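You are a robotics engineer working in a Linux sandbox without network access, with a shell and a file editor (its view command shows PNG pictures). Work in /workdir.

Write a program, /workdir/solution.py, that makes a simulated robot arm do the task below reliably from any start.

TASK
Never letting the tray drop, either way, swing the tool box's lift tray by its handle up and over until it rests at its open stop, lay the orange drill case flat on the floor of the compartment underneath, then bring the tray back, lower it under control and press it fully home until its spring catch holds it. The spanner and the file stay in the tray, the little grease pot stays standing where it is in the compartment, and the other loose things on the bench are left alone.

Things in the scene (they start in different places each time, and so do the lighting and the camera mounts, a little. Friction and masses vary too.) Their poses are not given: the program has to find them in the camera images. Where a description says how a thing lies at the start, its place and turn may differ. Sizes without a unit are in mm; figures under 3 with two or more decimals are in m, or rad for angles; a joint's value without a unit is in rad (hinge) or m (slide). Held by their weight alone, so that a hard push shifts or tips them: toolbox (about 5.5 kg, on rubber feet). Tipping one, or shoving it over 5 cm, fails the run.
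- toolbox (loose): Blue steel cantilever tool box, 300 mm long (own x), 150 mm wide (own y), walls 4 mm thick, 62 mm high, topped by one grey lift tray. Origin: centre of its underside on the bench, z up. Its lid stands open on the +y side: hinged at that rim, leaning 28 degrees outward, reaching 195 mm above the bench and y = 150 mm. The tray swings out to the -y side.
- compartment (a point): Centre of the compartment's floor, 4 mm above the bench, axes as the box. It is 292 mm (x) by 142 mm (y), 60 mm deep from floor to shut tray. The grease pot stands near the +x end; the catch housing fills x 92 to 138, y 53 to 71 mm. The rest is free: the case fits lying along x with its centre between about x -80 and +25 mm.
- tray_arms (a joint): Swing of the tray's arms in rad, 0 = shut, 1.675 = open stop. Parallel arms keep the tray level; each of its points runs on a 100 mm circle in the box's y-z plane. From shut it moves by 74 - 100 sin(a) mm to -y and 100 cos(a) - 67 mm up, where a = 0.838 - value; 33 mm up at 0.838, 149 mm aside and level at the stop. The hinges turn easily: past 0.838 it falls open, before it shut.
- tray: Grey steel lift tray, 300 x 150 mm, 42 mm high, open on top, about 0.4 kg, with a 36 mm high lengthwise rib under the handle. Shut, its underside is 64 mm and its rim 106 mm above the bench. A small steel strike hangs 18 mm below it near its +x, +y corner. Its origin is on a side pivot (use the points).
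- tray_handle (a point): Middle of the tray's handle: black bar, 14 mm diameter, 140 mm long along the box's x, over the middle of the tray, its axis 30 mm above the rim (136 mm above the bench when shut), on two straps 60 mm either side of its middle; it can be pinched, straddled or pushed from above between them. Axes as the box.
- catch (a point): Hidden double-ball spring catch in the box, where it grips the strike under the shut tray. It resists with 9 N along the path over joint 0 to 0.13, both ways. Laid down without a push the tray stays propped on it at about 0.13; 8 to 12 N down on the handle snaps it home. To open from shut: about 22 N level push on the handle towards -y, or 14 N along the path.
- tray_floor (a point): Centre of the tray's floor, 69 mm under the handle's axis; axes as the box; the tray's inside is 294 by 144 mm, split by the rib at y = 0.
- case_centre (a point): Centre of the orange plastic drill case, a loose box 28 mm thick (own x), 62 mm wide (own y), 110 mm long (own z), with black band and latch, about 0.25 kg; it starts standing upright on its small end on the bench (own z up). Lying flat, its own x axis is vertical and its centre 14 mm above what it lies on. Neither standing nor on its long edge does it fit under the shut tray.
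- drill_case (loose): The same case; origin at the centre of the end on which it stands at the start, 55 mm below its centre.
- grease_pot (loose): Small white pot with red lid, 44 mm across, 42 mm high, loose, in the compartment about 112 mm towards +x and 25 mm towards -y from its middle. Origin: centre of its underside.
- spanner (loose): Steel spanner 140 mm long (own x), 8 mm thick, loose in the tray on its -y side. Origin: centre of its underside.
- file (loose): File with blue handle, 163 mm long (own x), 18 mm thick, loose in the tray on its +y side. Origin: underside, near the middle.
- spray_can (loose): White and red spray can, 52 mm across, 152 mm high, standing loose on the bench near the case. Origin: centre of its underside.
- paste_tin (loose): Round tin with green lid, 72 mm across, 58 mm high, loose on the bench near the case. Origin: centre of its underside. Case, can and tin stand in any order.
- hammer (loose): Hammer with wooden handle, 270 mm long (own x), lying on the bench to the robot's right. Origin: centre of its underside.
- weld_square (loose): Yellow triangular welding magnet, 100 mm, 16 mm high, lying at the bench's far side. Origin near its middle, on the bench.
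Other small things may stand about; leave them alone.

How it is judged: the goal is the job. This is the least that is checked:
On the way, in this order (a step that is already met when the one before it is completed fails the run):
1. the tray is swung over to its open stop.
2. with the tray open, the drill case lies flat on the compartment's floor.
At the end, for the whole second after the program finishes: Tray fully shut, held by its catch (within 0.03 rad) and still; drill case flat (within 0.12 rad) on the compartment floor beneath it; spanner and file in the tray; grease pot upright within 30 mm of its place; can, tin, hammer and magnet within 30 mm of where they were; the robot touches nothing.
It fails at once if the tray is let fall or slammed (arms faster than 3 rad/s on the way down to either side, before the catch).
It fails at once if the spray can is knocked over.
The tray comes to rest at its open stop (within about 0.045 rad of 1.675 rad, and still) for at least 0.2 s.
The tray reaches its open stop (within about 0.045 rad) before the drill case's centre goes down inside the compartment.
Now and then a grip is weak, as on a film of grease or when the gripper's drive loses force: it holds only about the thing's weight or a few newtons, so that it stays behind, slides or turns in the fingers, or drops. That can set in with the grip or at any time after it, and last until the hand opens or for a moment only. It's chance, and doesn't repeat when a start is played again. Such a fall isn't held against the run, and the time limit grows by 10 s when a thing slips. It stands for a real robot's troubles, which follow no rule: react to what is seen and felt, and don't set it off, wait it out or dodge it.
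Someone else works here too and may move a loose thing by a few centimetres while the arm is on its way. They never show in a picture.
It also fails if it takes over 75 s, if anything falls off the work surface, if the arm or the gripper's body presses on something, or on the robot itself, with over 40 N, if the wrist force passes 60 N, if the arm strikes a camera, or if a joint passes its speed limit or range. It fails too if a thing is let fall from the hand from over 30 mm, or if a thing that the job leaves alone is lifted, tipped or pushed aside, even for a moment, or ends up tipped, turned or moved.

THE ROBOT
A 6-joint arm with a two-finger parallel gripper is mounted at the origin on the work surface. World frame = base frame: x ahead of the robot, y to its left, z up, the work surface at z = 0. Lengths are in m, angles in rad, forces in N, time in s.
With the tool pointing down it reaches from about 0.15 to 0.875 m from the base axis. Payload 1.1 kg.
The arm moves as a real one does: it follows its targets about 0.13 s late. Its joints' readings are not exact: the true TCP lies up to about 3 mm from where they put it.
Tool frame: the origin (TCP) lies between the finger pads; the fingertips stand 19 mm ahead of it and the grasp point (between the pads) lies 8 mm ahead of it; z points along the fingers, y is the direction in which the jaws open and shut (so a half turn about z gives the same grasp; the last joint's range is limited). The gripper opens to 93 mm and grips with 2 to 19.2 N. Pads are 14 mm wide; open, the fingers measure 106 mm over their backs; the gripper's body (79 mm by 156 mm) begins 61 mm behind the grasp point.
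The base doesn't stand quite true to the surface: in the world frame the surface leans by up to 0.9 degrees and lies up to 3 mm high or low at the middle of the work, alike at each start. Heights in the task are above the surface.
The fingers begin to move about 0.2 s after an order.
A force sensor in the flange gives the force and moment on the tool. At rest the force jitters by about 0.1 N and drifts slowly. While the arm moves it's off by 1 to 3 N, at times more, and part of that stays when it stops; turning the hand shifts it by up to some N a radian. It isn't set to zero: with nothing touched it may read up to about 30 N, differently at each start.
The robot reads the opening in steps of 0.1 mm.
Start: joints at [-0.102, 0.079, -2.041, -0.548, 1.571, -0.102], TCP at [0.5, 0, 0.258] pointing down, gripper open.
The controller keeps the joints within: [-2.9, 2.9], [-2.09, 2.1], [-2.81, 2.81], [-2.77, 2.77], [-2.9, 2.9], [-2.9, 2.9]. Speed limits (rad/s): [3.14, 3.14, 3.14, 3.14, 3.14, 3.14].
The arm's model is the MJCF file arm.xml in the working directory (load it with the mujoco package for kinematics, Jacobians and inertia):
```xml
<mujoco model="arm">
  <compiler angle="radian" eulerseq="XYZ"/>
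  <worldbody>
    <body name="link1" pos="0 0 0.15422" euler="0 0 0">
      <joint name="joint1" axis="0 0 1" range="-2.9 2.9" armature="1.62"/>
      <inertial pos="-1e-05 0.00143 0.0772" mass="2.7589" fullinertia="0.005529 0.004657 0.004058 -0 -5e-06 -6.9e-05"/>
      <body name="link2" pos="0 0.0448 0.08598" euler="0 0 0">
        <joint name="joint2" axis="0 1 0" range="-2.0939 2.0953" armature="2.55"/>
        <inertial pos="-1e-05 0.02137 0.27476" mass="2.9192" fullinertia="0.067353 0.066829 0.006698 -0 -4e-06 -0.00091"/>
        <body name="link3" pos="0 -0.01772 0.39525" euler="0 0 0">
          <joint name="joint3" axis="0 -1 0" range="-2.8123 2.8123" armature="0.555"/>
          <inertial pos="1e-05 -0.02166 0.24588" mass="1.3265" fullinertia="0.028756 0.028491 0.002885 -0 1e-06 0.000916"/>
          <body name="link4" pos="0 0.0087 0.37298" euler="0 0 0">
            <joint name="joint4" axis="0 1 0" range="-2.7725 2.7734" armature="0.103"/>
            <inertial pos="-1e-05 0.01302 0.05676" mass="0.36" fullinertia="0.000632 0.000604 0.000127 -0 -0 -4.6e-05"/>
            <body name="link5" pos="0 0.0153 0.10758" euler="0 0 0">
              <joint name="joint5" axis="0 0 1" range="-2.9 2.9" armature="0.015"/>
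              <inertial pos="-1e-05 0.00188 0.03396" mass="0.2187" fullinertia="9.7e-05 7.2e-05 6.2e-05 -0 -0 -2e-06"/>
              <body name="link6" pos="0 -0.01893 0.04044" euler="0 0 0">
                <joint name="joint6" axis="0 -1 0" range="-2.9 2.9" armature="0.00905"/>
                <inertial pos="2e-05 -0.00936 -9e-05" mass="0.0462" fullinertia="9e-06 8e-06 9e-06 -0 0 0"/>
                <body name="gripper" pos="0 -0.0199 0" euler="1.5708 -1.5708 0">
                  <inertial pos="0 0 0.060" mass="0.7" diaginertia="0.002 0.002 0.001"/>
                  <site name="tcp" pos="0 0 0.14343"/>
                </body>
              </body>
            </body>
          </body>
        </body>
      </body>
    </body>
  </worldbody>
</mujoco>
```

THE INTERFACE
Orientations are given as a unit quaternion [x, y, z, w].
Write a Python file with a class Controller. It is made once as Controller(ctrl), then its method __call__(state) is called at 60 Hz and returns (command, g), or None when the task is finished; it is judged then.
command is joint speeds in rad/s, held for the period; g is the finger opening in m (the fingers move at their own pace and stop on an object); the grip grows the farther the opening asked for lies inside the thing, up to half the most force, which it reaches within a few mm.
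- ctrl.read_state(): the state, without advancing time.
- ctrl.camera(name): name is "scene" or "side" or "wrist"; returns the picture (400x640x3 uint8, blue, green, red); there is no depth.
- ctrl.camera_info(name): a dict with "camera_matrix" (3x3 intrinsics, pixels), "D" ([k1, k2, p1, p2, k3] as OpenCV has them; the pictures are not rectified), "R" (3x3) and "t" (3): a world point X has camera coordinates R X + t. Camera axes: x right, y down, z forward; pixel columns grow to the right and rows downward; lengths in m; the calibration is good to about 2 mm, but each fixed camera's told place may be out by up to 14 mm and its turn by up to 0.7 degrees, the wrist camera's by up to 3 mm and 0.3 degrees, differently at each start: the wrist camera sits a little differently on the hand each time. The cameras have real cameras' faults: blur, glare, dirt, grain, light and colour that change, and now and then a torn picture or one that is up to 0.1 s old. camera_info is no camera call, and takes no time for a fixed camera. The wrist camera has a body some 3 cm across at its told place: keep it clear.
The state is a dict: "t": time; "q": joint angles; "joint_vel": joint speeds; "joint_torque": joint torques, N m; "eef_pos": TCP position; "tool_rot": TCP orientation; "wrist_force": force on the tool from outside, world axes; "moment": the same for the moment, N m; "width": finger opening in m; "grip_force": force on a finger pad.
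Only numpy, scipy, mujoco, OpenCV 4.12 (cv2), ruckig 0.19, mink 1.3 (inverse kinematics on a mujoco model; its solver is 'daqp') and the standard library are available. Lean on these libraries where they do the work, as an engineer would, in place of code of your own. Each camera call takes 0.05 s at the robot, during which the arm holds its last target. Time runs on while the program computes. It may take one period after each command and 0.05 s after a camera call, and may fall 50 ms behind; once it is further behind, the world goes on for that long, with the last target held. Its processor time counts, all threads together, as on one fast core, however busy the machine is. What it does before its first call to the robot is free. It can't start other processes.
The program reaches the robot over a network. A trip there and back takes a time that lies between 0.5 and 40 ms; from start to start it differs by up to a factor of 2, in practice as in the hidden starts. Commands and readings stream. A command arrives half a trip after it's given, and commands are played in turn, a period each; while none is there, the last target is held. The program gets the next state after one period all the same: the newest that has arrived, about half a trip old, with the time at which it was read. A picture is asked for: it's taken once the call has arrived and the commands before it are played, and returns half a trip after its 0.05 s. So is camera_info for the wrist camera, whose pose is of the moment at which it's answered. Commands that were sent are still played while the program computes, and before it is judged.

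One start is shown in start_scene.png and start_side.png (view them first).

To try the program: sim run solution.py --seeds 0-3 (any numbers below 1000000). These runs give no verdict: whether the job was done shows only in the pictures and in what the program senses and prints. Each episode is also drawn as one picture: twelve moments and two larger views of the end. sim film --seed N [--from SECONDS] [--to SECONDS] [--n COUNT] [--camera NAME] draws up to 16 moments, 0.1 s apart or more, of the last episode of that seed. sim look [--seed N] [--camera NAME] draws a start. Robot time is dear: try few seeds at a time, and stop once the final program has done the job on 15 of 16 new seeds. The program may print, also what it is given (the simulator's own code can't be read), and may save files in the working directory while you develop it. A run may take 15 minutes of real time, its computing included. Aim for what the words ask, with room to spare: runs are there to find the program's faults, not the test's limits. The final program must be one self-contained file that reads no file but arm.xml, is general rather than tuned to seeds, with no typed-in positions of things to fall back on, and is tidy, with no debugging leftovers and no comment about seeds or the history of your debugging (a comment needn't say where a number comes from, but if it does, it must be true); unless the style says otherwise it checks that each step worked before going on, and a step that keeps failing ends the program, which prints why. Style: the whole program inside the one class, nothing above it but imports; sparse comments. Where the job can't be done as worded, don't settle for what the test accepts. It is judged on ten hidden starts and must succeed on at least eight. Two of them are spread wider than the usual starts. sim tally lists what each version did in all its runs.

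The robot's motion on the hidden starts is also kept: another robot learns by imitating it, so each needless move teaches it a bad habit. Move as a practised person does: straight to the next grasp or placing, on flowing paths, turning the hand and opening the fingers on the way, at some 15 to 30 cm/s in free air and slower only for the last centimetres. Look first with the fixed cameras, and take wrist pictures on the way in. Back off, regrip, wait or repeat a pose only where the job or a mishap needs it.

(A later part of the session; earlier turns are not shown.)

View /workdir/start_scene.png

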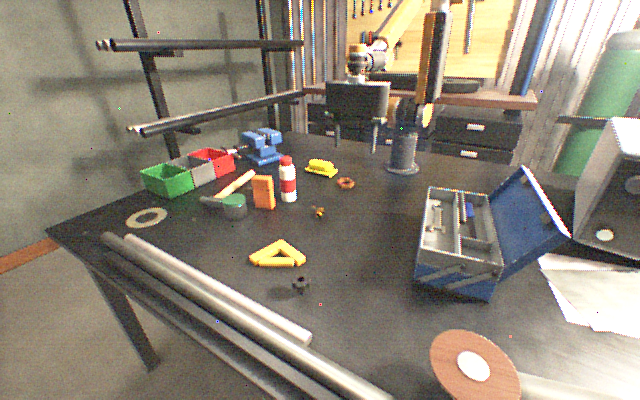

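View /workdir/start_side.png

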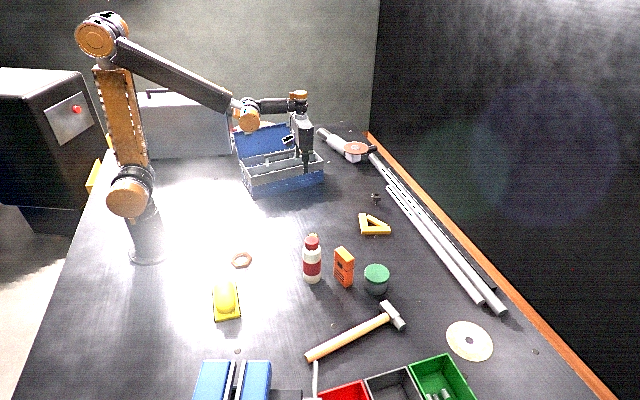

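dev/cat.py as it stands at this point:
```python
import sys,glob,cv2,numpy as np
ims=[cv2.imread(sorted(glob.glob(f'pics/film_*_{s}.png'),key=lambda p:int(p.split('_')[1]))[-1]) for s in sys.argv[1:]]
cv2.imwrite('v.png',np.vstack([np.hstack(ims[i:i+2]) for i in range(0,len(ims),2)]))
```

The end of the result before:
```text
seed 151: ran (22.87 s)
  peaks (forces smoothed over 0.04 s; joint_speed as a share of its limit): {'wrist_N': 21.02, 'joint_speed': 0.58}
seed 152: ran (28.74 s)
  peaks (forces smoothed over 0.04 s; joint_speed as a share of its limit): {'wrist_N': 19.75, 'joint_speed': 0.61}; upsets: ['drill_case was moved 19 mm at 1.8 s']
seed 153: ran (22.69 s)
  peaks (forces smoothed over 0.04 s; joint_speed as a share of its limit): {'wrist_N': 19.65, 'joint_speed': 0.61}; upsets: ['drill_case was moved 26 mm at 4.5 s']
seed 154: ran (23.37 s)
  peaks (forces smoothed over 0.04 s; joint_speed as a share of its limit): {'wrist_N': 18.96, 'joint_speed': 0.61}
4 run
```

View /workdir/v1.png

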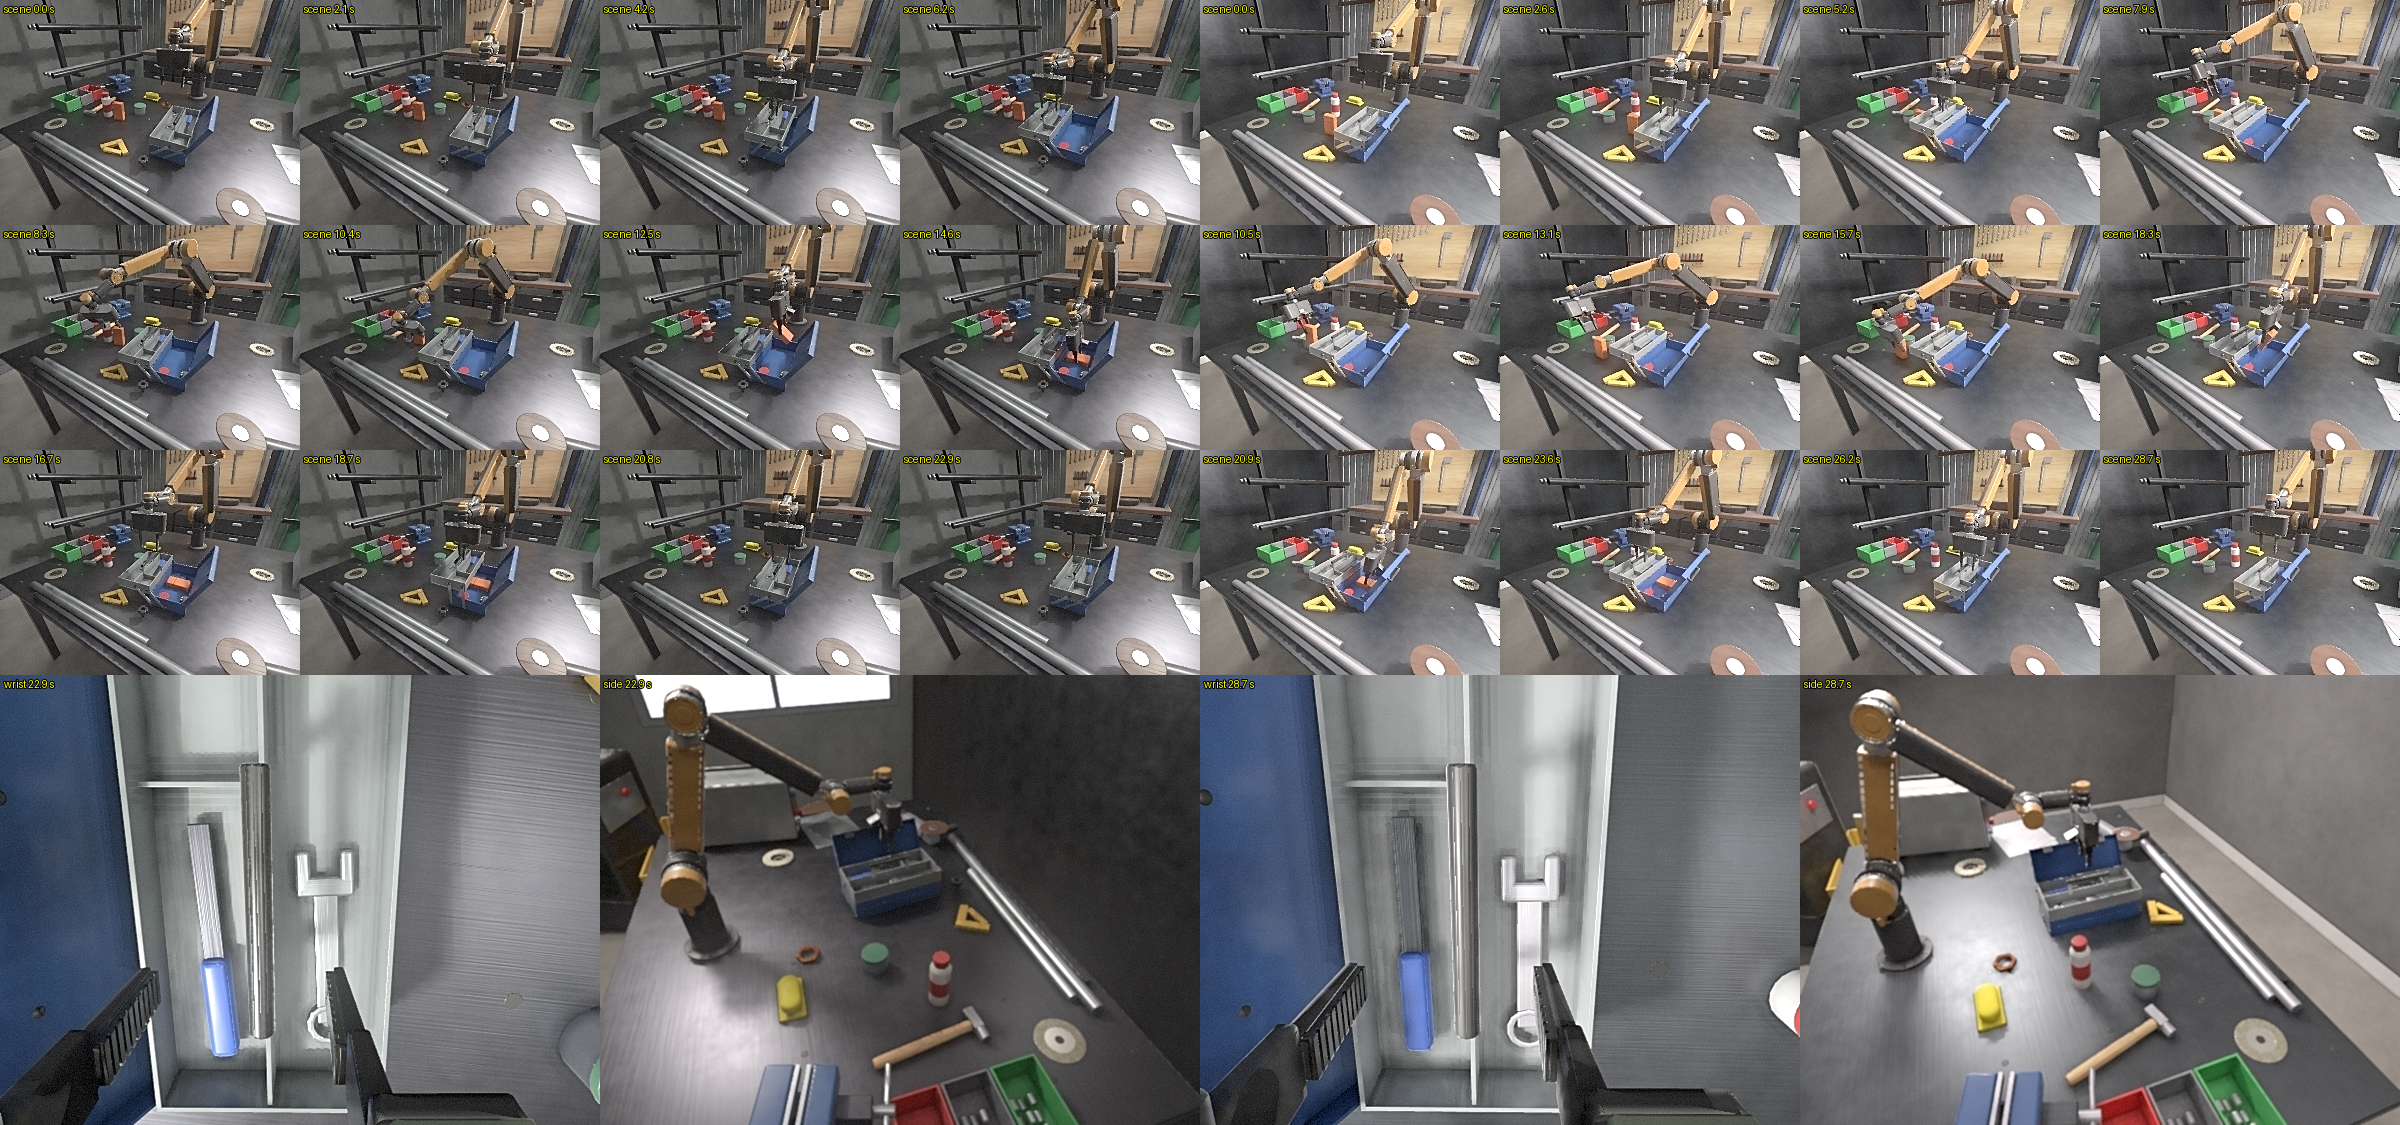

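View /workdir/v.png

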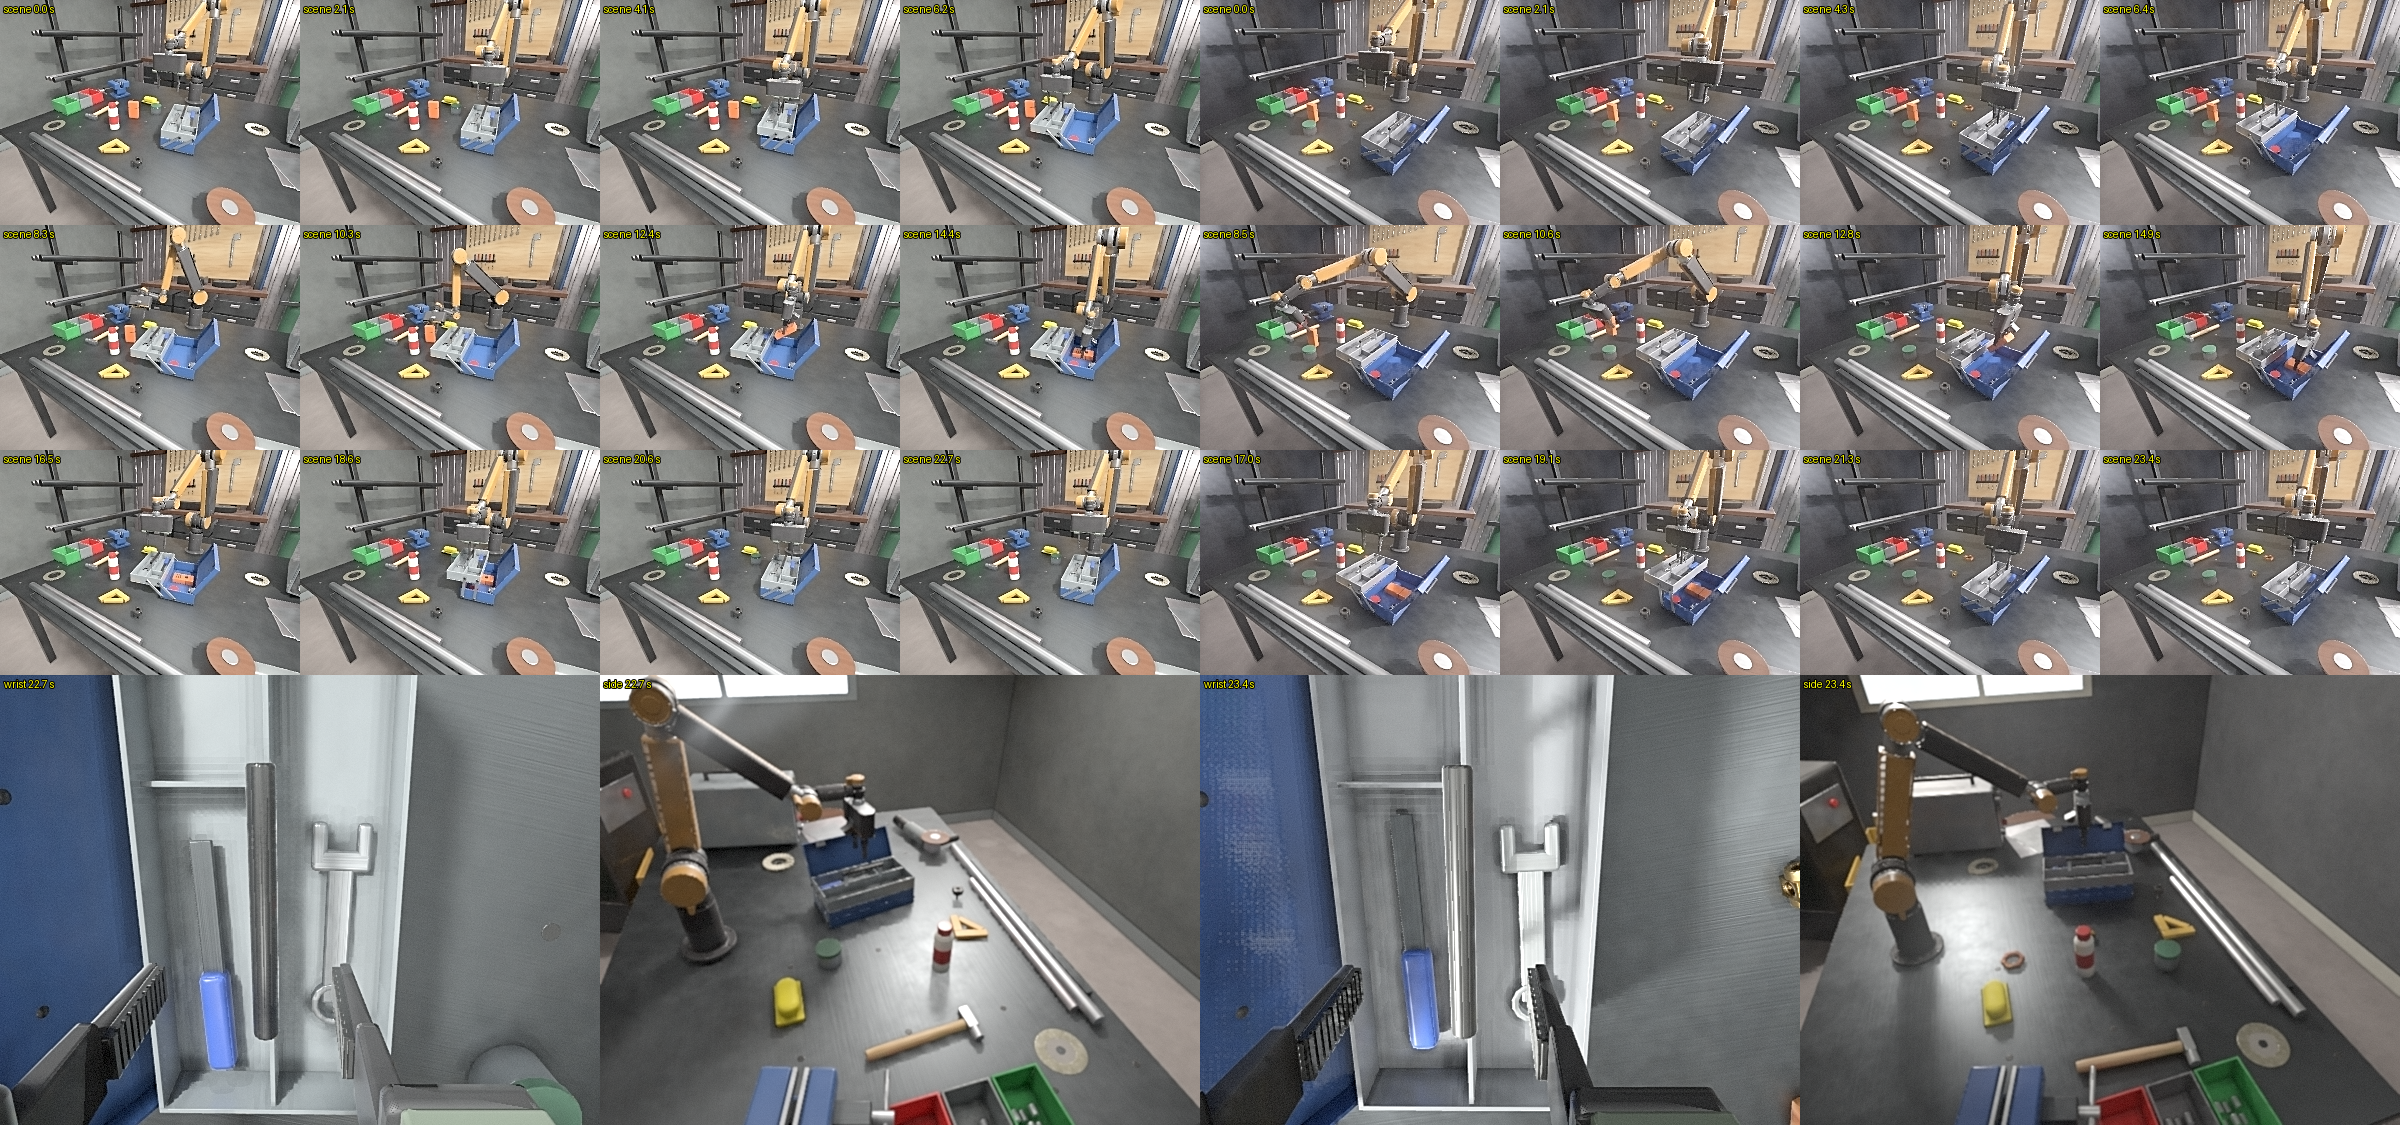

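```bash
cd /workdir && sim film --seed 152 --from 4.2 --to 16.2 --n 16 --camera wrist; cp $(ls -t pics/part* | head -1) v2.png; sim run solution.py --seeds 155-159 | grep -v drawn; python dev/cat.py 155 156; cp v.png v1.png; python dev/cat.py 159; cp v.png v3.png; python dev/cat.py 157 158
```

View /workdir/v2.png

View /workdir/v1.png

View /workdir/v.png

View /workdir/v3.png

```text
picture: /workdir/pics/part_7_152.png
seed 155: ran (22.62 s)
  peaks (forces smoothed over 0.04 s; joint_speed as a share of its limit): {'wrist_N': 20.02, 'joint_speed': 0.46}
seed 156: ran (29.51 s)
  peaks (forces smoothed over 0.04 s; joint_speed as a share of its limit): {'wrist_N': 18.08, 'joint_speed': 0.61}; upsets: ['drill_case was moved 20 mm at 4.7 s']
seed 157: ran (24.27 s)
  peaks (forces smoothed over 0.04 s; joint_speed as a share of its limit): {'wrist_N': 22.47, 'joint_speed': 0.61}; upsets: ['drill_case was moved 33 mm at 7.6 s']
seed 158: ran (23.06 s)
  peaks (forces smoothed over 0.04 s; joint_speed as a share of its limit): {'wrist_N': 19.41, 'joint_speed': 0.58}; upsets: ['drill_case was moved 27 mm at 7.6 s']
seed 159: ran (31.81 s)
  peaks (forces smoothed over 0.04 s; joint_speed as a share of its limit): {'wrist_N': 20.43, 'joint_speed': 0.61}; upsets: ['drill_case was moved 19 mm at 8.3 s']
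5 run
```

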